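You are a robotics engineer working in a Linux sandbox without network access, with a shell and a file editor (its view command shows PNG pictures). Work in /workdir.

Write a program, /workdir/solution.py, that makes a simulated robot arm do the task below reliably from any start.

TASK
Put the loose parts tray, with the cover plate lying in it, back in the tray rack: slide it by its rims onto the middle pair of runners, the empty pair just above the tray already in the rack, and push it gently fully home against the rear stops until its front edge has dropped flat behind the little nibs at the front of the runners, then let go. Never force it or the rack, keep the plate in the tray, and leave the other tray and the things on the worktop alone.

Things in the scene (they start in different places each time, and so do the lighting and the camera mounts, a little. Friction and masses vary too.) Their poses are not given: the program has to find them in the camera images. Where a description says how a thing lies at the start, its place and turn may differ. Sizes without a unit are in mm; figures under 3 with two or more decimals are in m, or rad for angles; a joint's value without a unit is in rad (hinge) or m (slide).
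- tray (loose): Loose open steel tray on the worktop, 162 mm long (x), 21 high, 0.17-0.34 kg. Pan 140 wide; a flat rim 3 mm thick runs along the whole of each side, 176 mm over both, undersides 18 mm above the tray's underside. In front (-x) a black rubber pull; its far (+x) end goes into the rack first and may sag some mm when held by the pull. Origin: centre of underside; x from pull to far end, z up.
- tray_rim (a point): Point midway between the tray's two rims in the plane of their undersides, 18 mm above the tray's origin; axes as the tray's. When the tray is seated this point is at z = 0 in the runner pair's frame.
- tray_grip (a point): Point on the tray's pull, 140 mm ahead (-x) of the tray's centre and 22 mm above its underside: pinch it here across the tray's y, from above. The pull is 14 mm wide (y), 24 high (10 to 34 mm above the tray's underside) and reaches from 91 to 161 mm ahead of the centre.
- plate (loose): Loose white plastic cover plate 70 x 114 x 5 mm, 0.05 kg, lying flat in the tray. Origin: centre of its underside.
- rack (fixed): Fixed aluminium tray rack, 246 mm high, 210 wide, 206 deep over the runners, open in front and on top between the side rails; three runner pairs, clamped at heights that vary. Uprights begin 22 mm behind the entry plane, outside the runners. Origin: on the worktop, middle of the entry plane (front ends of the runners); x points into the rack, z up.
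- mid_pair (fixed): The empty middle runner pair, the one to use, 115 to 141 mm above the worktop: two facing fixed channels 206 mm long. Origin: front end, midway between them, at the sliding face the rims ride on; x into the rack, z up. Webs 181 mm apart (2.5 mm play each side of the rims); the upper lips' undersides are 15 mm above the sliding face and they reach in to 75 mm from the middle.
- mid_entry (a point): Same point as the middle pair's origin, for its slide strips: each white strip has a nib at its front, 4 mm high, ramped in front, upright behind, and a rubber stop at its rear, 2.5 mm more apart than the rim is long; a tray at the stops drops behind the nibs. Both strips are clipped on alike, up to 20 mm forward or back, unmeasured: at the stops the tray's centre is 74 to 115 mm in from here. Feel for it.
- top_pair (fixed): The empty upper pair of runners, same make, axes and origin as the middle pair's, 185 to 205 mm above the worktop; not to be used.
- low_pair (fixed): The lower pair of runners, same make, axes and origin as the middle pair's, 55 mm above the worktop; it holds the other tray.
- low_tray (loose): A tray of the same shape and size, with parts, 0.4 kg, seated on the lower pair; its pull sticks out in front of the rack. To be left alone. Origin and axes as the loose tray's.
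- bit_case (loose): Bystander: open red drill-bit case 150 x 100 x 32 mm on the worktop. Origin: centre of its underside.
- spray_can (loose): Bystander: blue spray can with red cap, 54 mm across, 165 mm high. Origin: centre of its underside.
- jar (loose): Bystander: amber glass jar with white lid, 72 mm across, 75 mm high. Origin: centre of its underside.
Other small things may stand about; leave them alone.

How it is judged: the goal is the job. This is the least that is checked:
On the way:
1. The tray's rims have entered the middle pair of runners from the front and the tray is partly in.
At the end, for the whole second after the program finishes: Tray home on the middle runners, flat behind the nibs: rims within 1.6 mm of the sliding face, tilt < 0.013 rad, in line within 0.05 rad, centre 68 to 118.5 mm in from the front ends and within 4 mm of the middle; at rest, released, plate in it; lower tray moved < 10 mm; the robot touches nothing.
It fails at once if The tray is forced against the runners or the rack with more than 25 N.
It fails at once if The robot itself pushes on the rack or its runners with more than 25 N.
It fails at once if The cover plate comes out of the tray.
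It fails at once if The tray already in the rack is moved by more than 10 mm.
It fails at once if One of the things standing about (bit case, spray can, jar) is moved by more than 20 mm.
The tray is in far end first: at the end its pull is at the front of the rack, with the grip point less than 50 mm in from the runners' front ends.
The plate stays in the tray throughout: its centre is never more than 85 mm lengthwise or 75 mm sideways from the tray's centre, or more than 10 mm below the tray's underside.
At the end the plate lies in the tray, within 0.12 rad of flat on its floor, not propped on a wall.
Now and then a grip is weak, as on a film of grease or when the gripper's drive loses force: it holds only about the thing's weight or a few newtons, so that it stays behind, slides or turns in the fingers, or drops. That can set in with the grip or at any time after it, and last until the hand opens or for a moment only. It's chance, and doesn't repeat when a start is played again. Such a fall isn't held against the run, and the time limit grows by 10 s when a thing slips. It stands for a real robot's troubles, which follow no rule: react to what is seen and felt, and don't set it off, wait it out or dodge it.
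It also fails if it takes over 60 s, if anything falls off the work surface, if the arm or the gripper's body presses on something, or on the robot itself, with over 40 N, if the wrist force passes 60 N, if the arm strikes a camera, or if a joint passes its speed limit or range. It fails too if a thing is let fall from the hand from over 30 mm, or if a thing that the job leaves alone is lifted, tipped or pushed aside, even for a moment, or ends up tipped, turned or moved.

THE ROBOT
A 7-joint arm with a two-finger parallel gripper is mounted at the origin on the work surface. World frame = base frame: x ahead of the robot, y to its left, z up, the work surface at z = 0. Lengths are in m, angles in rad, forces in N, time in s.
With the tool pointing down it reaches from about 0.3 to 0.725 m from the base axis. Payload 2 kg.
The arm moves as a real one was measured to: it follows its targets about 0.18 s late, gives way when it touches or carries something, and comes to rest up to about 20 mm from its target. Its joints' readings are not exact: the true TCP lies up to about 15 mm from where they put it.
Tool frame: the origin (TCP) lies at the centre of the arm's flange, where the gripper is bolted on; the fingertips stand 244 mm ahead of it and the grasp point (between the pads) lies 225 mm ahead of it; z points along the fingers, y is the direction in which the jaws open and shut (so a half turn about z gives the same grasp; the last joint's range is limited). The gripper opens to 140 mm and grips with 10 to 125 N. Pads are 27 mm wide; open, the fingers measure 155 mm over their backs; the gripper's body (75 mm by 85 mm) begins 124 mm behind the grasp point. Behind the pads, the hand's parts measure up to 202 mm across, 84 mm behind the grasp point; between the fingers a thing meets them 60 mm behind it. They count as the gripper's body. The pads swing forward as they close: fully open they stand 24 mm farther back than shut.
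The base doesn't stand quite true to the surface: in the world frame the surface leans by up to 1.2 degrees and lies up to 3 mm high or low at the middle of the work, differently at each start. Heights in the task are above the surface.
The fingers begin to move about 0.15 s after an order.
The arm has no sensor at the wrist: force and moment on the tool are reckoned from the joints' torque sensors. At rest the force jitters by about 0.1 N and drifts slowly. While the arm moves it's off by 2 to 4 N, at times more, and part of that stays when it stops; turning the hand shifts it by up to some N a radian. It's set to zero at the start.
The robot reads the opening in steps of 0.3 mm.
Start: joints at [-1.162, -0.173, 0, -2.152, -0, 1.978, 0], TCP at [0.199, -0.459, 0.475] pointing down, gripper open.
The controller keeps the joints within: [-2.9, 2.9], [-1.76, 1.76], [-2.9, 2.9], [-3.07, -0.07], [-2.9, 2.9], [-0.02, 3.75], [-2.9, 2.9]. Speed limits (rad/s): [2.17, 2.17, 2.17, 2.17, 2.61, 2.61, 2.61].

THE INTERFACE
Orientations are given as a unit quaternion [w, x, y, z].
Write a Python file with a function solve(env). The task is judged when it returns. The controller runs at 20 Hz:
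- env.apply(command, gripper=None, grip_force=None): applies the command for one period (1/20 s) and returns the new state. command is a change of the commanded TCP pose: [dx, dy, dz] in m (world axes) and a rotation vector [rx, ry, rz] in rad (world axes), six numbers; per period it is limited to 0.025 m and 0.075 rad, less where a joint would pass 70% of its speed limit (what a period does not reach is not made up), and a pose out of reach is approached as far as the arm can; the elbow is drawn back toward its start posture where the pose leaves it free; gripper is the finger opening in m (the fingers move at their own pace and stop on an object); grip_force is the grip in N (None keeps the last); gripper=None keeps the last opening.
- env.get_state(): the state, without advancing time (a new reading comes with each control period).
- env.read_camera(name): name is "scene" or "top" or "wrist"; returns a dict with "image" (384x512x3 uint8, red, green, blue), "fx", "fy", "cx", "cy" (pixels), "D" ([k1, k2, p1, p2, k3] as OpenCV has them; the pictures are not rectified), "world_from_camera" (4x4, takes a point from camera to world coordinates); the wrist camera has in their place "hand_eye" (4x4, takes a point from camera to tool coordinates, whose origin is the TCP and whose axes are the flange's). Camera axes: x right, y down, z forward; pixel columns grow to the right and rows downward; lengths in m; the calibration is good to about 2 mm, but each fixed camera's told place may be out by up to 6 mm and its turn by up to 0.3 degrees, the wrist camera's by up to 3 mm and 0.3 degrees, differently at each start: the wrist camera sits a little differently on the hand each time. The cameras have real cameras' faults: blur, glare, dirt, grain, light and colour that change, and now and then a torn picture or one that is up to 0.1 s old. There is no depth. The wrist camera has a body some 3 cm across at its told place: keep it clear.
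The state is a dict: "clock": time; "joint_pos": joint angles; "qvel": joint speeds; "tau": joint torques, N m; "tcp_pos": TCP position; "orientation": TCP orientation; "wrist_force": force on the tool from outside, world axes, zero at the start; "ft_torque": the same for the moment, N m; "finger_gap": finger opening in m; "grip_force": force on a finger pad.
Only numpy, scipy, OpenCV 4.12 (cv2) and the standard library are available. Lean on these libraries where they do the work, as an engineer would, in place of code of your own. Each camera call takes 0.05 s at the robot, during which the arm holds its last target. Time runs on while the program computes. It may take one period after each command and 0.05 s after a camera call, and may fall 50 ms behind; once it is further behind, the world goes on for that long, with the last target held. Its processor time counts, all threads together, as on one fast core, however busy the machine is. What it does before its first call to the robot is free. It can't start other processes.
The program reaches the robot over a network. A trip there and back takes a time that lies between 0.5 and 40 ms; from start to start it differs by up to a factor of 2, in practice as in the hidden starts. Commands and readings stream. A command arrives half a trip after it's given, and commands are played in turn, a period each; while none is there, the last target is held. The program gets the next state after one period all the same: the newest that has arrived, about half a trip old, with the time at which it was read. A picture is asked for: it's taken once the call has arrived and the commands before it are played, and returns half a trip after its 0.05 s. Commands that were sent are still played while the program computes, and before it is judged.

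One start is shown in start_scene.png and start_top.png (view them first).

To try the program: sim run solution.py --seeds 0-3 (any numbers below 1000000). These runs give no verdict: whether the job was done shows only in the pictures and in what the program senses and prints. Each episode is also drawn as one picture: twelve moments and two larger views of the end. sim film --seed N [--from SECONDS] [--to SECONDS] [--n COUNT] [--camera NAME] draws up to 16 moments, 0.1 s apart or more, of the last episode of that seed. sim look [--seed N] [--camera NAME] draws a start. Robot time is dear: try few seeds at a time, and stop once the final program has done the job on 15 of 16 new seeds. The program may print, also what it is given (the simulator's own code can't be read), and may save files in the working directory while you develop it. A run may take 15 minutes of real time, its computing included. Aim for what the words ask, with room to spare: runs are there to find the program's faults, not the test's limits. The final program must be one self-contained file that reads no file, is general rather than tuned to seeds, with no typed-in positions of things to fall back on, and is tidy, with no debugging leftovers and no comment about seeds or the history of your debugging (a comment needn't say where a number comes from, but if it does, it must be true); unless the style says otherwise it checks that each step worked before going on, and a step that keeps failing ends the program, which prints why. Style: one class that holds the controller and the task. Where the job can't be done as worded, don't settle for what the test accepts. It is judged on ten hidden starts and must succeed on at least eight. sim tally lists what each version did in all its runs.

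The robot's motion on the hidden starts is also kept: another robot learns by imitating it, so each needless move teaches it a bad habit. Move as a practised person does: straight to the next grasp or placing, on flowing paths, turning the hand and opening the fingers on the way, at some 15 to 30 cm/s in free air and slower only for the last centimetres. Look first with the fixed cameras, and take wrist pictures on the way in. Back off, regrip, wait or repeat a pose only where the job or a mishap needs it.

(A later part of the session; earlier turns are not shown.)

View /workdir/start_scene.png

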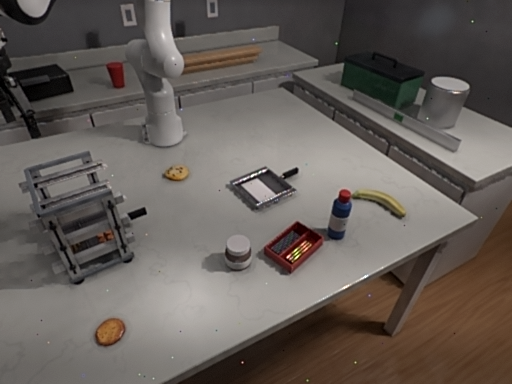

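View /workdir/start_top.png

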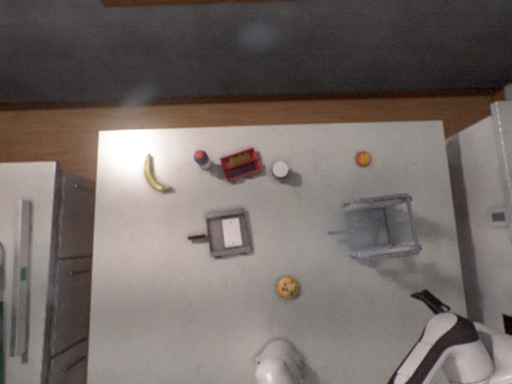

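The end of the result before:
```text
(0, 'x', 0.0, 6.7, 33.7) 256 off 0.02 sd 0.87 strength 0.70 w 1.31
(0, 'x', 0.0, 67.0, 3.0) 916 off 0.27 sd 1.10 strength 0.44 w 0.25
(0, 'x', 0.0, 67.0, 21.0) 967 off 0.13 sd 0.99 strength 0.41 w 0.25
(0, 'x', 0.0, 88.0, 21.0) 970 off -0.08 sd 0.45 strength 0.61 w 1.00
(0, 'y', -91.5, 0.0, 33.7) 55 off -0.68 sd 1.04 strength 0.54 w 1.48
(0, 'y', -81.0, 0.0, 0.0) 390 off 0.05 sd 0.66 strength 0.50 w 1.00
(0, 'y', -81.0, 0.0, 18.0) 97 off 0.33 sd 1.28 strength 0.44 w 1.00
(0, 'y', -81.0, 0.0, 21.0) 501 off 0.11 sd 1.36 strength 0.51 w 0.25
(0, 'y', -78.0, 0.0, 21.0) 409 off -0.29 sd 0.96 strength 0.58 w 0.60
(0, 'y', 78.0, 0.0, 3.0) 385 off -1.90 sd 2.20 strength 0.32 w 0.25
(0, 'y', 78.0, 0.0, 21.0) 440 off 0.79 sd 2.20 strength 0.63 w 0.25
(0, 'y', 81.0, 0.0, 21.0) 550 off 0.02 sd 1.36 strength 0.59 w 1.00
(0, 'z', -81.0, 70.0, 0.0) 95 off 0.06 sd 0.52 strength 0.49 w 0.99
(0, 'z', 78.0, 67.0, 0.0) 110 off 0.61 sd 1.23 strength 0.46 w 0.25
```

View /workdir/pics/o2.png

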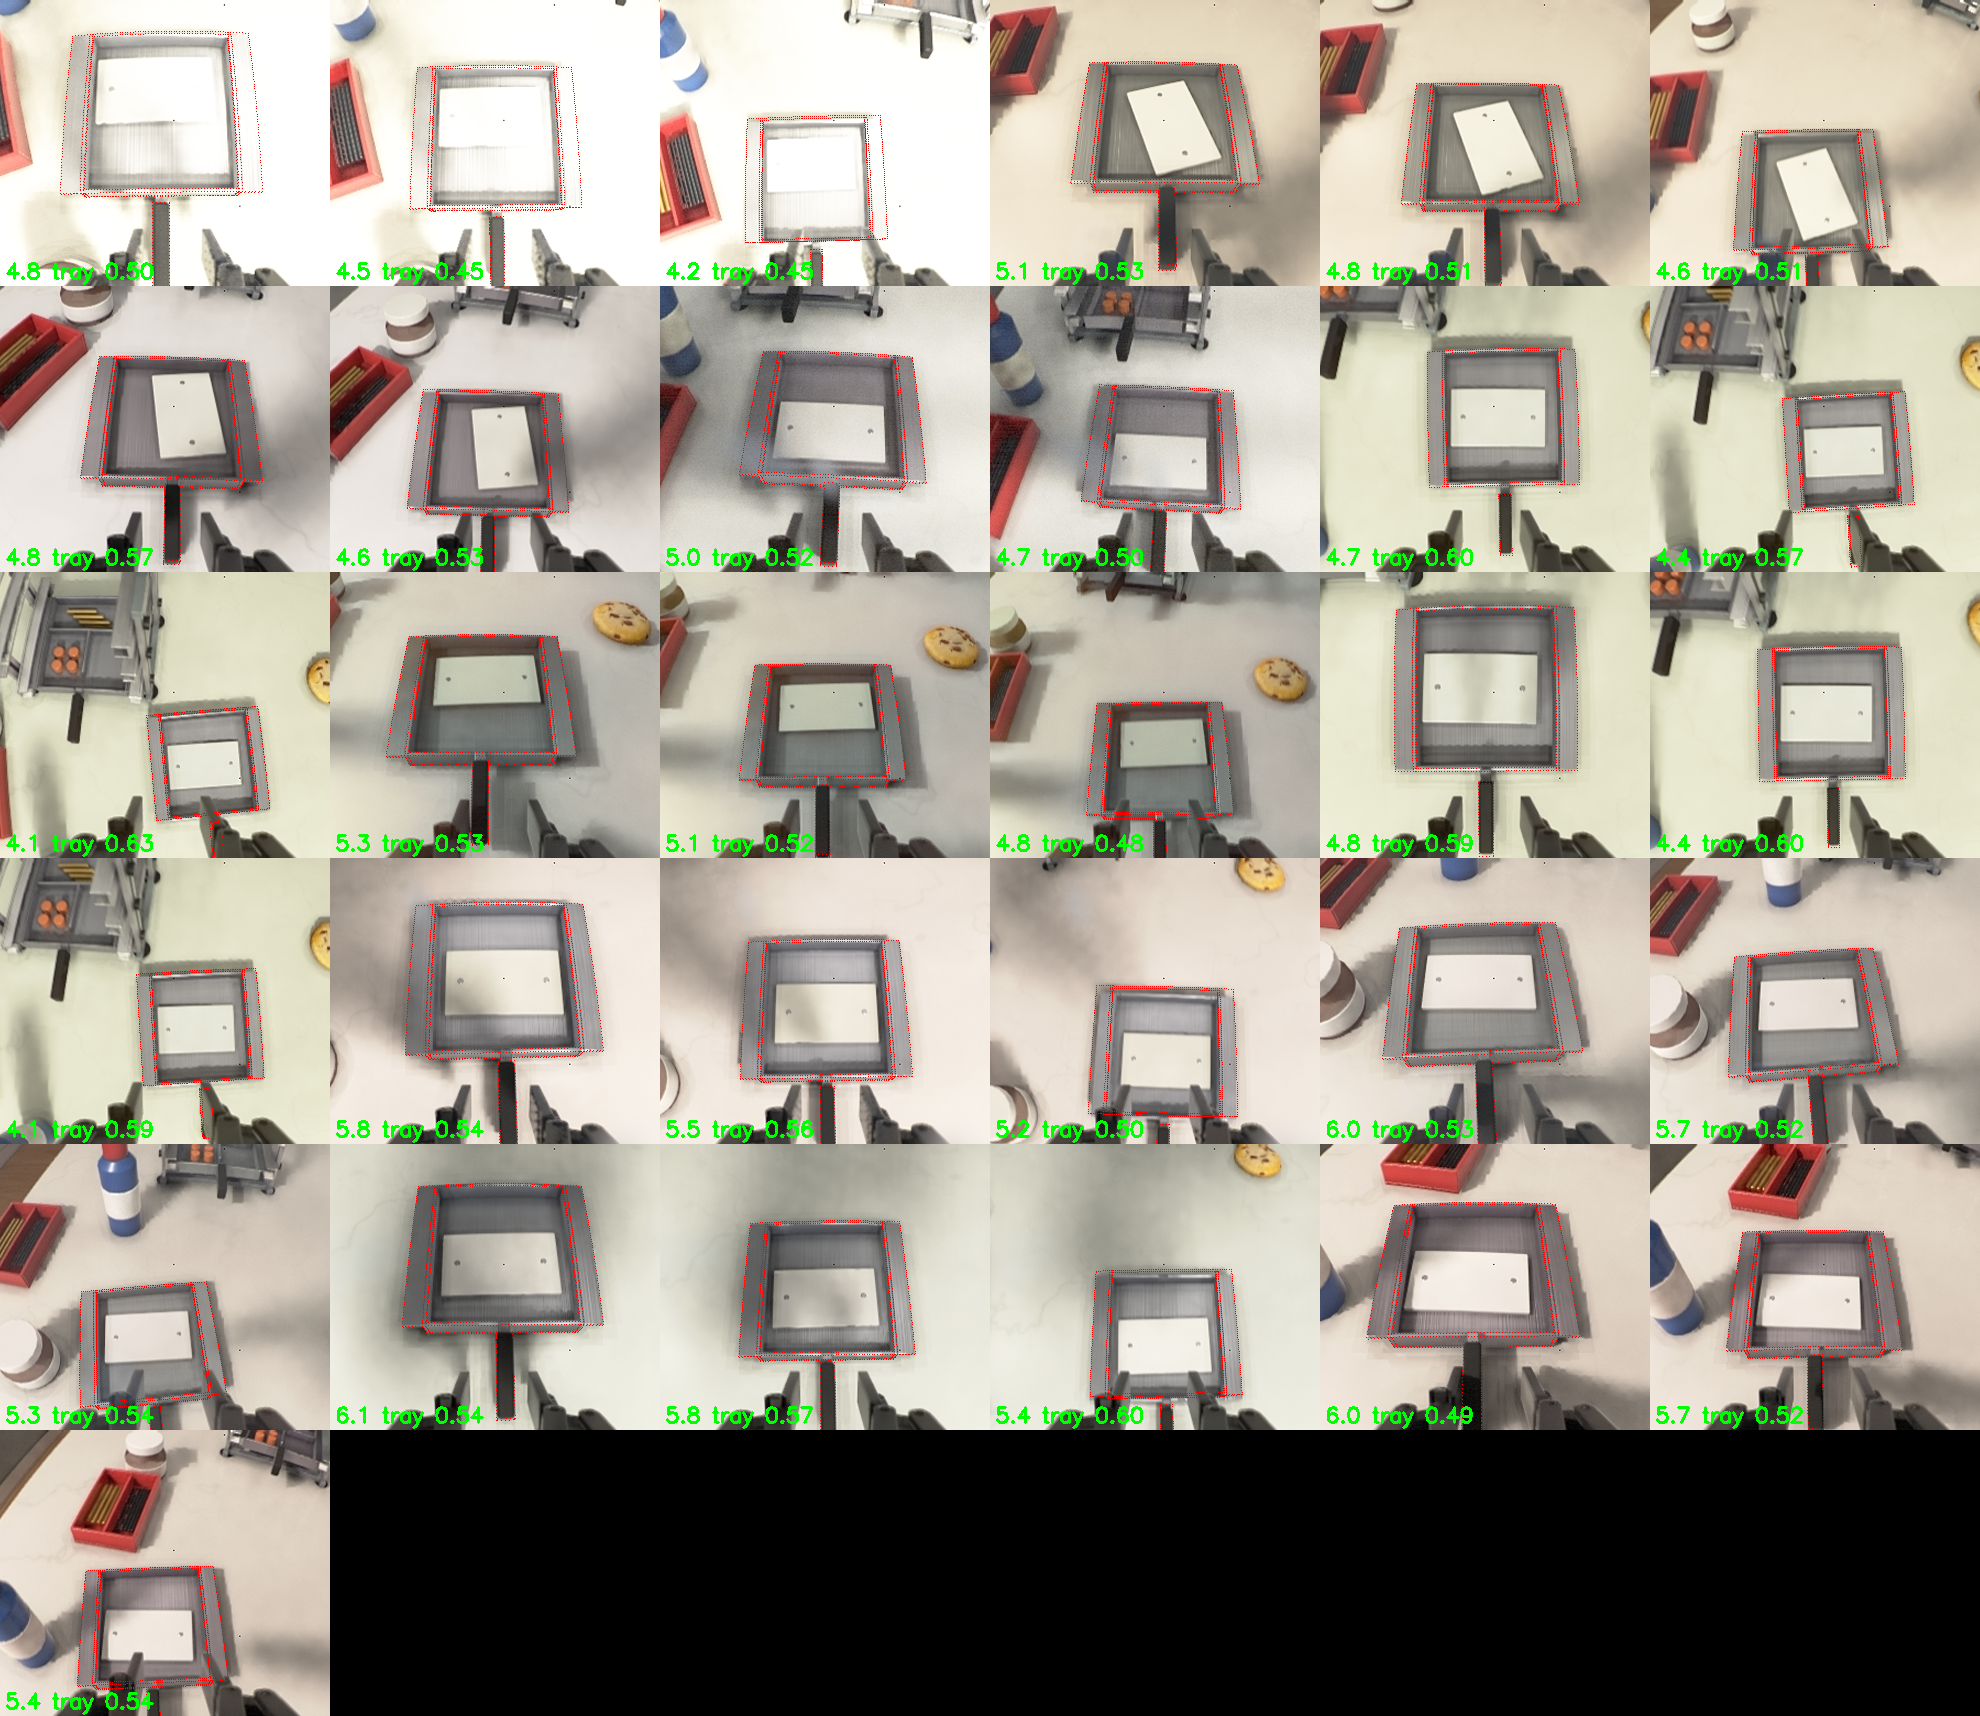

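```bash
cd /workdir && cat -n solution.py | sed -n 1,500p
```

```bash
cd /workdir && cat -n solution.py | sed -n 500,1000p
```

```bash
cd /workdir && ls dev data | head -120; cat dev/run.py dev/truth.py dev/common.py dev/ed.py dev/show.py; sim tally | tail -30
```

```text
     1	"""Slide the loose parts tray into the middle runners of the tray rack.
     2	
     3	Box models of the tray and the rack are fitted to edges in the pictures: roughly in the fixed
     4	cameras, then closely in wrist pictures taken on the way, which also calibrate the arm's joint
     5	readings. The hand leans back as it grips, so that its camera sees the tray's far end together
     6	with the runners. The rear stops are found by feel.
     7	"""
     8	import itertools
     9	from collections import deque
    10	from types import SimpleNamespace
    11	
    12	import cv2
    13	import numpy as np
    14	from scipy.interpolate import BSpline
    15	from scipy.linalg import block_diag
    16	from scipy.spatial.transform import Rotation
    17	
    18	cv2.setNumThreads(0)
    19	
    20	# ---------------------------------------------------------------- poses
    21	
    22	inv = np.linalg.inv
    23	
    24	
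    25	def pose(x=0.0, y=0.0, z=0.0, roll=0.0, pitch=0.0, yaw=0.0):
    26	    T = np.eye(4)
    27	    T[:3, :3] = Rotation.from_euler("xyz", [roll, pitch, yaw]).as_matrix()
    28	    T[:3, 3] = x, y, z
    29	    return T
    30	
    31	
    32	def coordinates(T):
    33	    """The arguments of pose() for T, with the yaw on the turn that suits the arm's last joint."""
    34	    roll, pitch, yaw = Rotation.from_matrix(T[:3, :3]).as_euler("xyz")
    35	    bearing = np.arctan2(T[1, 3], T[0, 3])
    36	    return np.r_[T[:3, 3], roll, pitch, bearing + (yaw - bearing) % (2 * np.pi)]
    37	
    38	
    39	def moved(T, twist):
    40	    """T shifted, and turned about its own origin, by a twist in the parent's axes."""
    41	    T = T.copy()
    42	    T[:3, 3] += twist[:3]
    43	    T[:3, :3] = Rotation.from_rotvec(twist[3:]).as_matrix() @ T[:3, :3]
    44	    return T
    45	
    46	
    47	def twist_between(A, B):
    48	    """The twist that moves A to B."""
    49	    return np.r_[B[:3, 3] - A[:3, 3], Rotation.from_matrix(B[:3, :3] @ A[:3, :3].T).as_rotvec()]
    50	
    51	
    52	def blend(A, B, share):
    53	    return moved(A, share * twist_between(A, B))
    54	
    55	
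    56	def place(T, points):
    57	    return np.asarray(points) @ T[:3, :3].T + T[:3, 3]
    58	
    59	
    60	def twists_at(T, twists, origin):
    61	    """Columns of twists about `origin`, restated at the origin of T and in its axes."""
    62	    shift = twists[:3] + np.cross(twists[3:].T, T[:3, 3] - origin).T
    63	    return np.r_[T[:3, :3].T @ shift, T[:3, :3].T @ twists[3:]]
    64	
    65	
    66	def variances(*deviations):
    67	    return np.diag(np.square(deviations))
    68	
    69	
    70	def spline(points, u):
    71	    degree = min(3, len(points) - 1)
    72	    knots = np.r_[[0] * degree, np.linspace(0, 1, len(points) - degree + 1), [1] * degree]
    73	    return BSpline(knots, np.array(points), degree)(u)
    74	
    75	
    76	# ---------------------------------------------------------------- the arm
    77	
    78	PERIOD = 0.05
    79	DELAY, LAG = 0.1, 0.1  # the arm follows a target after a dead time, with a time constant
    80	LINKS = [(0, 0.333, 0), (0, 0, -1), (0, 0.316, 1), (0.0825, 0, 1),
    81	         (-0.0825, 0.384, -1), (0, 0, 1), (0.088, 0.107, 1)]  # length, offset, sine of the twist
    82	JOINT_FRICTION = np.array([0.68, 0.9, 0.77, 0.9, 0.72, 0.54, 0.4])
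    83	JOINT_STIFFNESS = np.diag([40.0, 30, 50, 25, 35, 25, 10])
    84	TOOL_STIFFNESS = np.diag([400.0] * 3 + [15.0] * 3)
    85	# The hand frame lies at the grasp point, x to the camera's side and z up along the fingers.
    86	HAND_TOOL = pose(z=0.225, pitch=np.pi)
    87	TOOL_HAND = inv(HAND_TOOL)
    88	
    89	
    90	def kinematics(joints):
    91	    """The tool's pose and its Jacobian."""
    92	    T, axes, origins = np.eye(4), [], []
    93	    for (a, d, sine), angle in zip(LINKS, joints):
    94	        cosine, c, s = 1 - abs(sine), np.cos(angle), np.sin(angle)
    95	        T = T @ [[c, -s, 0, a], [s * cosine, c * cosine, -sine, -sine * d],
    96	                 [s * sine, c * sine, cosine, cosine * d], [0, 0, 0, 1]]
    97	        axes.append(T[:3, 2])
    98	        origins.append(T[:3, 3])
    99	    return T, np.c_[np.cross(axes, T[:3, 3] - origins), axes].T
   100	
   101	
   102	def reachable(hand):
   103	    """Whether the hand gets there with the elbow still bent."""
   104	    tool = hand @ HAND_TOOL
   105	    wrist = place(tool, [0, 0, -0.107]) - [0, 0, 0.333]
   106	    along = wrist @ tool[:3, 2]
   107	    return np.hypot(np.sqrt(wrist @ wrist - along ** 2) - 0.088, along) < 0.69
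   108	
   109	
   110	# ---------------------------------------------------------------- the things
   111	
   112	GRIP_POINT = np.array([-0.14, 0, 0.022])
   113	FAR_END = pose(0.081, 0, 0.018)  # between the rims' far ends, at their undersides
   114	HOME_DEPTHS = 0.155, 0.196  # how far in the far end may be when it meets the stops
   115	
   116	# A box is (x0, x1, y0, y1, z0, z1) in mm and a part number. Parts above 0 can slide:
   117	# 1 the middle pair and 2 the top pair up and down, 3 the lower tray lengthwise.
   118	SLIDES = np.array([[0, 0, 0], [0, 0, 1], [0, 0, 1], [1, 0, 0]], float)
   119	SLIDE_RANGES = np.linspace([0.113, 0.183, 0.086], [0.143, 0.207, 0.102], 61).T
   120	
   121	
   122	PAN = (-78, 78, -67, 67, 3, 21, 0)
   123	W=dict(black=1.5,out=1,cont=.6,crease=.25,sat=16,wrong=.3)
   124	
   125	
   126	def both_sides(*boxes):
   127	    return list(boxes) + [(b[0], b[1], -b[3], -b[2], *b[4:]) for b in boxes]
   128	
   129	
   130	def tray_boxes(part=0, z=0):
   131	    boxes = [(-160.5, -91.5, -6.7, 6.7, 10.3, 33.7), (-81, 81, -70, 70, 0, 3),
   132	             (-81, -78, -70, 70, 0, 21), (78, 81, -70, 70, 0, 21)]
   133	    boxes += both_sides((-81, 81, 67, 88, 18, 21), (-81, 81, 67, 70, 0, 21))
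   134	    return [(*b[:4], b[4] + z, b[5] + z, part) for b in boxes]
   135	
   136	
   137	def rack_boxes():
   138	    boxes = [(172, 182, -98, 98, 234, 246, 0)]
   139	    boxes += both_sides((22, 50, 93, 101, 15, 234, 0), (150, 178, 93, 101, 15, 234, 0),
   140	                        (22, 178, 93, 102, 234, 246, 0), (15, 185, 93, 104, 5, 15, 0))
   141	    for part, z in ((0, 55), (1, 0), (2, 0)):
   142	        boxes += both_sides((0, 206, 75, 93, z + 15, z + 17, part),
   143	                            (0, 206, 90.5, 93, z - 5, z + 17, part),
   144	                            (0, 206, 75, 93, z - 5, z, part))
   145	    return boxes + tray_boxes(3, 37)
   146	
   147	
   148	def part_shifts(slides):
   149	    return SLIDES * np.r_[0, slides][:, None]
   150	
   151	
   152	def solid(model):
   153	    return model.bounds + part_shifts(model.slides)[model.box_part][:, :, None]
   154	
   155	
   156	def build_model(boxes, step, hollows=()):
   157	    """Cut the edges of a union of boxes, and the corners of hollows in it, into pieces about `step` long."""
   158	    table = np.array([*boxes, *hollows], float)
   159	    bounds, parts = table[:, :6].reshape(-1, 3, 2) / 1000, table[:, 6].astype(int)
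   160	    model = SimpleNamespace(bounds=bounds[:len(boxes)], box_part=parts[:len(boxes)],
   161	                            slides=SLIDE_RANGES.mean(1), trusted=np.array([1, 0, 0, 1]))
   162	    body, shifts, pieces = solid(model), part_shifts(model.slides), {}
   163	    for index, axis, i, j in itertools.product(range(len(table)), range(3), (0, 1), (0, 1)):
   164	        box, part, hollow = bounds[index], parts[index], index >= len(boxes)
   165	        length = box[axis, 1] - box[axis, 0]
   166	        a, b = (k for k in range(3) if k != axis)
   167	        faces = np.zeros((2, 3))
   168	        faces[0, a], faces[1, b] = 2 * i - 1, 2 * j - 1
   169	        count = round(length / step)
   170	        for n in range(count):
   171	            p = np.zeros(3)
   172	            p[[axis, a, b]] = box[axis, 0] + (n + 0.5) * length / count, box[a, i], box[b, j]
   173	            around = (p + shifts[part] + 2e-4 * np.array([[1, 1], [1, -1], [-1, 1]]) @ faces)[:, None]
   174	            filled = ((around > body[..., 0]) & (around < body[..., 1])).all(2).any(1)
   175	            if (filled == hollow).all():
   176	                pieces[(*p.round(4), part)] = p, np.eye(3)[axis] * length / count, -faces if hollow else faces, part
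   177	    model.middle, model.span, model.faces, model.part = map(np.array, zip(*pieces.values()))
   178	    model.black = model.middle[:, 0] < -0.09
   179	    return model
   180	
   181	
   182	def grid_of(xs, ys, zs):
   183	    return np.array(list(itertools.product(xs, ys, zs))) / 1000
   184	
   185	
   186	# Points on the undersides of the carried tray and of the fingers on its pull.
   187	CARGO = np.r_[grid_of(np.linspace(-81, 81, 19), (-88, -79, 79, 88), [18]),
   188	              grid_of(np.linspace(-81, 81, 13), np.linspace(-70, 70, 11), [0]),
   189	              grid_of(np.linspace(-161, -91, 8), (-7, 7), [10]),
   190	              grid_of((-155, -135, -110), (-13, 13), [8]), grid_of((-180, -155, -130), (-30, 0, 30), [55])]
   191	CAN_SHAPE = (0.027, 0.135), (0.017, 0.165)  # radius and height of the body and of the cap
   192	
   193	
   194	def clearance(tray_poses, can):
   195	    """The least distance from the spray can to the carried tray in any of its poses."""
   196	    points = np.concatenate([place(T, CARGO) for T in tray_poses]) - can
   197	    across = np.hypot(points[:, 0], points[:, 1])
   198	    gaps = [np.c_[across - radius, points[:, 2] - height] for radius, height in CAN_SHAPE]
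   199	    return min((np.hypot(*np.maximum(g, 0).T) + np.minimum(g.max(1), 0)).min() for g in gaps)
   200	
   201	
   202	def slide_pose(depth, tilt=0.0, swing=0.0):
   203	    """The tray's pose in the entry's frame when its far end is `depth` into the runners.
   204	
   205	    The rims enter midway between nib and upper lip. Past the nibs the far end comes down to the
   206	    strips while the front stays above the nibs. To pass something standing before the rack, the
   207	    pull can start out raised by `tilt` and swung by `swing`, given up as the channels demand.
   208	    """
   209	    share = np.interp(depth, [0.05, 0.15], [0, 1])
   210	    height = np.interp(depth, [0.035, 0.07], [0.005, 0.001]) if tilt else 0.007 - 0.0065 * share
   211	    pitch = max(0.03 * share, min(tilt, (0.0105 - height) / max(depth, 1e-3)))
   212	    yaw = np.sign(swing) * min(abs(swing), 0.003 / max(depth + 0.023, 1e-3))
   213	    return pose(depth, yaw * max(depth, 0) / 2, height, pitch=pitch, yaw=yaw) @ inv(FAR_END)
   214	
   215	
   216	# Outlines for the first search: by height, lines (x0, x1, y0, y1) in mm and a weight.
   217	TRAY_OUTLINE = {0.024: [(-81, -81, -80, 80, 4), (81, 81, -80, 80, 4)]
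   218	                + both_sides((-81, 81, 88, 88, 4), (-81, 81, 68, 68, 2), (-161, -91, 8, 8, 5))}
   219	RACK_OUTLINE = {0.062: [(13, 13, -70, 70, 4), (175, 175, -70, 70, 3)] + both_sides((-67, 3, 8, 8, 5)),
   220	                0.244: [(172, 172, -90, 90, 4), (182, 182, -98, 98, 5)]
   221	                + both_sides((22, 178, 104, 104, 5), (22, 170, 93, 93, 2))}
   222	
   223	# ---------------------------------------------------------------- pictures
   224	
   225	CELL = 0.005
   226	PLAN = np.dstack(np.meshgrid(np.arange(0.2, 0.88, CELL), np.arange(-0.5, 0.55, CELL), indexing="ij"))
   227	
   228	
   229	def make_view(picture, camera_pose, finger_gap=None):
   230	    """A picture made ready for fitting. In a wrist picture the fingers, at a given gap, are left out."""
   231	    free_rows = [0], [380]  # the lowest usable row by distance from the middle column
   232	    if finger_gap is not None:
   233	        between = 600 * finger_gap - 6
   234	        free_rows = [between, between + 1, 55, 256], [290, 198, 198, 268]
   235	    grey = cv2.cvtColor(picture["image"], cv2.COLOR_RGB2GRAY)
   236	    grain = np.median(np.abs(cv2.Laplacian(grey, cv2.CV_16S)[::3, ::3]))
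   237	    return SimpleNamespace(picture=picture, pose=camera_pose, free_rows=free_rows, floor=1.5 + 0.12 * grain,
   238	                           grey=cv2.GaussianBlur(grey.astype(np.float32), (0, 0), 0.6))
   239	
   240	
   241	def project(view, points):
   242	    """Pixels of points given in the camera's frame."""
   243	    lens = view.picture
   244	    k1, k2, p1, p2, k3 = lens["D"]
   245	    x, y = np.moveaxis(np.clip(points[..., :2] / np.maximum(points[..., 2:], 1e-3), -1.6, 1.6), -1, 0)
   246	    r = x * x + y * y
   247	    gain = 1 + r * (k1 + r * (k2 + r * k3))
   248	    return np.stack([lens["fx"] * (x * gain + 2 * p1 * x * y + p2 * (r + 2 * x * x)) + lens["cx"],
   249	                     lens["fy"] * (y * gain + 2 * p2 * x * y + p1 * (r + 2 * y * y)) + lens["cy"]], -1)
   250	
   251	
   252	def sample(image, pixels):
   253	    flat = pixels.reshape(len(pixels), -1, 2).astype(np.float32)
   254	    values = cv2.remap(image, flat, None, cv2.INTER_LINEAR, borderMode=cv2.BORDER_REPLICATE)
   255	    return values.reshape(pixels.shape[:-1])
   256	
   257	
   258	def plan_view(view, image, height):
   259	    """An image of the view, redrawn as a map of the work area at a height."""
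   260	    points = np.dstack([PLAN, np.full(PLAN.shape[:2], height)])
   261	    return sample(image, project(view, place(inv(view.pose), points)))
   262	
   263	
   264	def candidates(views, outline, count):
   265	    """The upright poses on the worktop at which an outline lies best on edges."""
   266	    angles = np.arange(-36, 36) * np.pi / 36
   267	    margin = 50
   268	    rows, columns = PLAN.shape[:2]
   269	    score = np.zeros((len(angles), rows, columns), np.float32)
   270	    for height, lines in outline.items():
   271	        plans = [plan_view(view, view.grey, height) for view in views]
   272	        slopes = [(cv2.Sobel(p, -1, 0, 1, scale=0.25), cv2.Sobel(p, -1, 1, 0, scale=0.25)) for p in plans]
   273	        maps = []
   274	        for angle in angles[:36]:
   275	            c, s = float(np.cos(angle)), float(np.sin(angle))
   276	            steps = [np.maximum(np.abs(gy * c - gx * s) - np.abs(gx * c + gy * s), 0) for gx, gy in slopes]
   277	            strength = cv2.blur(sum(step / (step + 10) for step in steps), (3, 3))
   278	            maps.append(cv2.copyMakeBorder(strength, *[margin] * 4, cv2.BORDER_CONSTANT))
   279	        for x0, x1, y0, y1, weight in lines:
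   280	            points = np.linspace([x0, y0], [x1, y1], 2 * weight + 1)[1::2] / 1000 / CELL
   281	            for k, angle in enumerate(angles):
   282	                c, s = np.cos(angle), np.sin(angle)
   283	                for i, j in (points @ [[c, s], [-s, c]] + margin + 0.5).astype(int):
   284	                    score[k] += maps[(k + 18 * (x0 == x1)) % 36][i:i + rows, j:j + columns]
   285	    best, poses = score.max(0), []
   286	    for _ in range(count):
   287	        i, j = np.unravel_index(best.argmax(), best.shape)
   288	        poses.append(pose(*PLAN[i, j], yaw=angles[score[:, i, j].argmax()]))
   289	        cv2.circle(best, (int(j), int(i)), 6, 0.0, -1)
   290	    return poses
   291	
   292	
   293	def find_can(views):
   294	    """Where the spray can stands: under a red cap, with blue below that. The first view is from above."""
   295	    score, caps = 0, []
   296	    for view in views:
   297	        image = cv2.blur(view.picture["image"].astype(np.float32), (3, 3)) + 20
   298	        worktop = np.median(image[150:300:4, 150:350:4], axis=(0, 1))
   299	        red, green, blue = cv2.split(np.log(image / worktop).astype(np.float32))
   300	        caps.append(plan_view(view, np.clip(red - np.maximum(green, blue), 0, 0.5), 0.161))
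   301	        body = plan_view(view, np.clip(blue - red, 0, 0.5), 0.115)
   302	        score = score + cv2.blur(caps[-1], (3, 3)) + cv2.blur(body, (9, 9))
   303	    centre = PLAN[np.unravel_index(score.argmax(), score.shape)]
   304	    for _ in range(3):
   305	        near = np.linalg.norm(PLAN - centre, axis=2) < 0.022
   306	        redness = caps[0][near]
   307	        centre = np.average(PLAN[near], axis=0, weights=np.maximum(redness - 0.4 * redness.max(), 1e-9))
   308	    return centre
   309	
   310	
   311	def hidden(points, eye, boxes):
   312	    """Which points have one of the boxes between them and the eye."""
   313	    ray = (eye - points).T.astype(np.float32)[:, None]
   314	    ray[np.abs(ray) < 1e-7] = 1e-7
   315	    start = points.T.astype(np.float32)[:, None]
   316	    low = ((boxes[..., 0].T + 1e-4).astype(np.float32)[..., None] - start) / ray
   317	    high = ((boxes[..., 1].T - 1e-4).astype(np.float32)[..., None] - start) / ray
   318	    enter, leave = np.minimum(low, high).max(0), np.maximum(low, high).min(0)
   319	    return ((enter < leave) & (leave > 0)).any(0)
   320	
   321	
   322	def visible_pieces(view, model, T, blocker):
   323	    """The pieces of edge that the view should show, and how many px each moves per unit of twist."""
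   324	    to_camera = inv(view.pose) @ T
   325	    eye = inv(to_camera)[:3, 3]
   326	    points = model.middle + part_shifts(model.slides)[model.part]
   327	    facing = (np.einsum("nij,nj->ni", model.faces, eye - points) > 0).sum(1)
   328	    u, v = project(view, place(to_camera, points)).T
   329	    lowest = np.interp(np.abs(u - 258), *view.free_rows)
   330	    keep = np.flatnonzero((facing > 0) & (u > 4) & (u < 507) & (v > 3) & (v < lowest))
   331	    keep = keep[~hidden(points[keep], eye, solid(model))]
   332	    if blocker:
   333	        other = inv(blocker[1]) @ T
   334	        keep = keep[~hidden(place(other, points[keep]), place(other, eye), solid(blocker[0]) + [-0.002, 0.002])]
   335	    outward, contour = model.faces[keep].sum(1), facing[keep] == 1
   336	    beside = points[keep] + 0.002 * outward
   337	    against_worktop = contour & ~hidden(beside, 2 * beside - eye, solid(model))
   338	    points = points[keep, None]
   339	    line = project(view, place(to_camera, points + model.span[keep, None] * np.linspace(-0.4, 0.4, 5)[:, None]))
   340	    along = line[:, -1] - line[:, 0]
   341	    length = np.linalg.norm(along, axis=1) + 1e-6
   342	    normal = along[:, ::-1] * [-1, 1] / length[:, None]
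   343	    nudged = project(view, place(to_camera, points + 1e-4 * np.eye(3)))
   344	    rate = np.einsum("nij,nj->ni", nudged - line[:, 2:3], normal) / 1e-4
   345	    brighter = np.sign((rate * outward).sum(1)) * (against_worktop | (contour & model.black[keep]))
   346	    weight = np.select([contour & model.black[keep], against_worktop, contour], [W['black'],W['out'],W['cont']], W['crease'])
   347	    return SimpleNamespace(line=line, normal=normal, moves=np.c_[rate, np.cross(points[:, 0], rate)],
   348	                           weight=weight * np.clip(length / 6, 0, 1), brighter=brighter, part=model.part[keep])
   349	
   350	
   351	def find_steps(view, pieces, reach):
   352	    """Offsets (px) and strengths of the best steps in brightness across each piece."""
   353	    offsets = np.arange(-reach - 1.5, reach + 1.6, 0.5)
   354	    pixels = pieces.line[:, :, None] + pieces.normal[:, None, None] * offsets[:, None]
   355	    profile = sample(view.grey, pixels).mean(1)
   356	    slope = profile[:, 3:] - profile[:, :-3]
   357	    slope = np.abs(slope) * np.where(slope * pieces.brighter[:, None] < 0, np.float32(W['wrong']), np.float32(1))
   358	    left, centre, right = slope[:, :-2], slope[:, 1:-1], slope[:, 2:]
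   359	    height = np.maximum(centre - view.floor, 0) * ((centre > left) & (centre >= right))
   360	    where = offsets[2:-3] + 0.25 + 0.25 * (right - left) / np.maximum(2 * centre - left - right, 1e-3)
   361	    best = np.argsort(-height, axis=1)[:, :2 + reach // 2]
   362	    height = np.take_along_axis(height, best, 1)
   363	    return np.take_along_axis(where, best, 1), height / (height + W['sat'])
   364	
   365	
   366	def search(moves, where, strength, reach):
   367	    """Random search, narrowing in, for the unit-normal parameters that lay most pieces on steps."""
   368	    rng = np.random.default_rng(0)
   369	    grid = np.arange(-reach - 2, reach + 2.1, 0.5, dtype=np.float32)
   370	    gaps = (grid[:, None, None] - where.T.astype(np.float32)) ** 2
   371	    fine = 0.3 * np.linalg.cholesky(inv(moves.T @ moves / len(moves) + 0.5 * np.eye(6))).T
   372	    strength, moves = strength.T.astype(np.float32), 2 * moves.T.astype(np.float32)
   373	    best = np.zeros((1, 6))
   374	    tries = np.r_[best, rng.standard_normal((80 * reach, 6))]
   375	    for stage, blur in enumerate(np.geomspace(max(reach / 5, 1.3), 0.9, 3 + reach // 4)):
   376	        if stage:
   377	            # Steps along the differences between good tries follow the valleys of the score.
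   378	            a, b, c = best[rng.integers(len(best), size=(3, 450))]
   379	            tries = np.r_[best, a + (b - c) * rng.uniform(0, 0.7, (450, 1)) + blur * rng.standard_normal((450, 6)) @ fine]
   380	        table = (strength * np.exp(np.maximum(gaps / np.float32(-2 * blur ** 2), -20))).max(1)
   381	        cells = cv2.gemm(tries.astype(np.float32), moves, 1, None, 0) + np.float32(2 * reach + 4.5)
   382	        cells = np.clip(cells, 0, len(grid) - 1).astype(np.intp)
   383	        score = table[cells, np.arange(len(where))].sum(1) - 0.15 * (tries ** 2).sum(1)
   384	        best = tries[np.argsort(-score)[:30]]
   385	    return best[0]
   386	
   387	
   388	def fit(view, model, guess, doubt, blocker=None, wide=True):
   389	    """Fit a model's pose to the edges in a view, from a guess whose twist has covariance `doubt`.
   390	
   391	    Gives the pose, how well it matches (0 to 1), and the picture's evidence on the twist from
   392	    the guess, as an information matrix and vector. `blocker` is a model and pose in the way.
   393	    Unless `wide`, the guess is only refined.
   394	    """
   395	    result = SimpleNamespace(pose=guess, match=0.0)
   396	    root, precision, total = np.linalg.cholesky(doubt), inv(doubt), np.zeros(6)
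   397	    for coarse in (True, False) if wide else (False,):
   398	        pieces = visible_pieces(view, model, result.pose, blocker)
   399	        weight, moves = pieces.weight * model.trusted[pieces.part], pieces.moves
   400	        if (weight > 0.4).sum() < 10:
   401	            return result
   402	        reach = int(np.clip(2.5 * np.percentile(np.linalg.norm(moves @ root, axis=1), 80), 4, 20)) if coarse else 3
   403	        where, strength = find_steps(view, pieces, reach)
   404	        change = np.zeros(6)
   405	        if coarse:
   406	            main = weight > 0.4
   407	            change = root @ search(moves[main] @ root, where[main], strength[main] * weight[main, None], reach)
   408	        for blur in (1.2, 0.9, 0.7, 0.6, 0.6):
   409	            miss = where - (moves @ change)[:, None]
   410	            belief = strength * np.exp(-miss ** 2 / (2 * blur ** 2))
   411	            trust = weight * belief.max(1)
   412	            pull = (belief ** 2 * miss).sum(1) / ((belief ** 2).sum(1) + 1e-9)
   413	            info = 2 * (moves.T * trust) @ moves
   414	            evidence = info @ (total + change) + 2 * moves.T @ (trust * pull)
   415	            change = np.linalg.solve(info + precision, evidence) - total
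   416	        total += change
   417	        result.pose = guess @ moved(np.eye(4), total)
   418	    result.match, result.info, result.evidence = trust.sum() / weight.sum(), info, evidence
   419	    return result
   420	
   421	
   422	def slide_votes(view, model, T):
   423	    """How well the view agrees with each place in SLIDE_RANGES of each sliding part."""
   424	    pieces = visible_pieces(view, model, T, None)
   425	    where, strength = find_steps(view, pieces, 16)
   426	    votes = []
   427	    for part, (places, now) in enumerate(zip(SLIDE_RANGES, model.slides), 1):
   428	        mine = pieces.part == part
   429	        shift = np.outer(places - now, pieces.moves[mine, :3] @ SLIDES[part])
   430	        belief = strength[mine] * np.exp(-(where[mine] - shift[:, :, None]) ** 2)
   431	        votes.append((belief.max(2) * pieces.weight[mine]).sum(1))
   432	    return np.array(votes)
   433	
   434	
   435	def fuse(doubt, sensitivity, noise, found):
   436	    """Kalman update by a fit: the correction, the new covariance and the squared surprise."""
   437	    spread = sensitivity @ doubt @ sensitivity.T + noise
   438	    scale = inv(np.eye(6) + found.info @ spread)
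   439	    gain, weighted = doubt @ sensitivity.T, scale @ found.evidence
   440	    doubt = doubt - gain @ scale @ found.info @ gain.T
   441	    return gain @ weighted, (doubt + doubt.T) / 2, weighted @ spread @ weighted
   442	
   443	
   444	# ---------------------------------------------------------------- the task
   445	
   446	OPENING = 0.045
   447	GRIP_FORCE = 110
   448	ENOUGH_ROOM = 0.016
   449	GOOD_MATCH = 0.25
   450	FIT_NOISE = variances(4e-4, 3e-4, 6e-4, 0.002, 0.003, 0.0015)
   451	SEARCH_MARGIN = variances(0.0015, 0.0015, 0.0015, 0.004, 0.004, 0.004)
   452	SURVEY_DOUBT = variances(0.007, 0.007, 0.005, 0.01, 0.01, 0.025)
   453	PINCH = twists_at(np.eye(4), np.eye(6), GRIP_POINT)
   454	CREEP = PINCH @ variances(4e-4, 1e-4, 3e-4, 5e-4, 0.002, 5e-4) @ PINCH.T
   455	SLIP = PINCH @ variances(0.005, 0.001, 0.004, 0.003, 0.03, 0.003) @ PINCH.T
   456	SLOTS = {"rack": slice(0, 6), "tray": slice(6, 12)}  # then 7 joint offsets and the camera's mount
   457	
   458	
   459	class Mishap(Exception):
   460	    """A step did not work, but the job can be taken up again."""
   461	
   462	
   463	class Failure(Exception):
   464	    """The job cannot be finished."""
   465	
   466	
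   467	class TrayRacker:
   468	    """The arm's controller and the task."""
   469	
   470	    def __init__(self, env):
   471	        self.models = {"rack": build_model(rack_boxes(), 0.022), "tray": build_model(tray_boxes(), 0.018, [PAN])}
   472	        self.env = env
   473	        self.history = deque(maxlen=24)
   474	        state = env.get_state()
   475	        self.clock = self.stepped_at = self.looked_at = state["clock"]
   476	        self.target = self.command = self.expected = kinematics(state["joint_pos"])[0]
   477	        self.targets = deque([(-np.inf, self.target)], maxlen=6)
   478	        self.take_state(state)
   479	        self.gap = None
   480	        self.trim, self.rubbing, self.trim_anchor = np.zeros(6), np.zeros(7), None
   481	        self.speed = self.stride = self.joint_stride = 0.0
   482	
   483	        self.poses, self.worktop = {}, None
   484	        self.can = None  # in the rack's frame
   485	        self.calibration = np.zeros(13)
   486	        self.doubt = block_diag(SURVEY_DOUBT, SURVEY_DOUBT, variances(*[0.008] * 7, *[0.002] * 3, *[0.003] * 3))
   487	        self.votes = np.zeros(SLIDE_RANGES.shape)
   488	        self.hand_eye = env.read_camera("wrist")["hand_eye"]
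   489	        self.sightings = {"rack": 0, "tray": 0}
   490	        self.held = self.held_doubt = None  # the tray's pose in the tool frame
   491	        self.held_match, self.misses = 0.0, 0
   492	        # Smoothed, and as the joints' readings place them: the tray, the entry, the tray in the hand.
   493	        self.tray = self.entry = self.hold = None
   494	        self.grip, self.nudge, self.inside = None, np.zeros(2), False
   495	        self.first_depth = self.tilt = self.swing = None
   496	
   497	    # ------------------------------------------------------------ control
   498	
   499	    def take_state(self, state):
   500	        """Keep a reading, and work out where the arm should be by now, following its targets late."""
```

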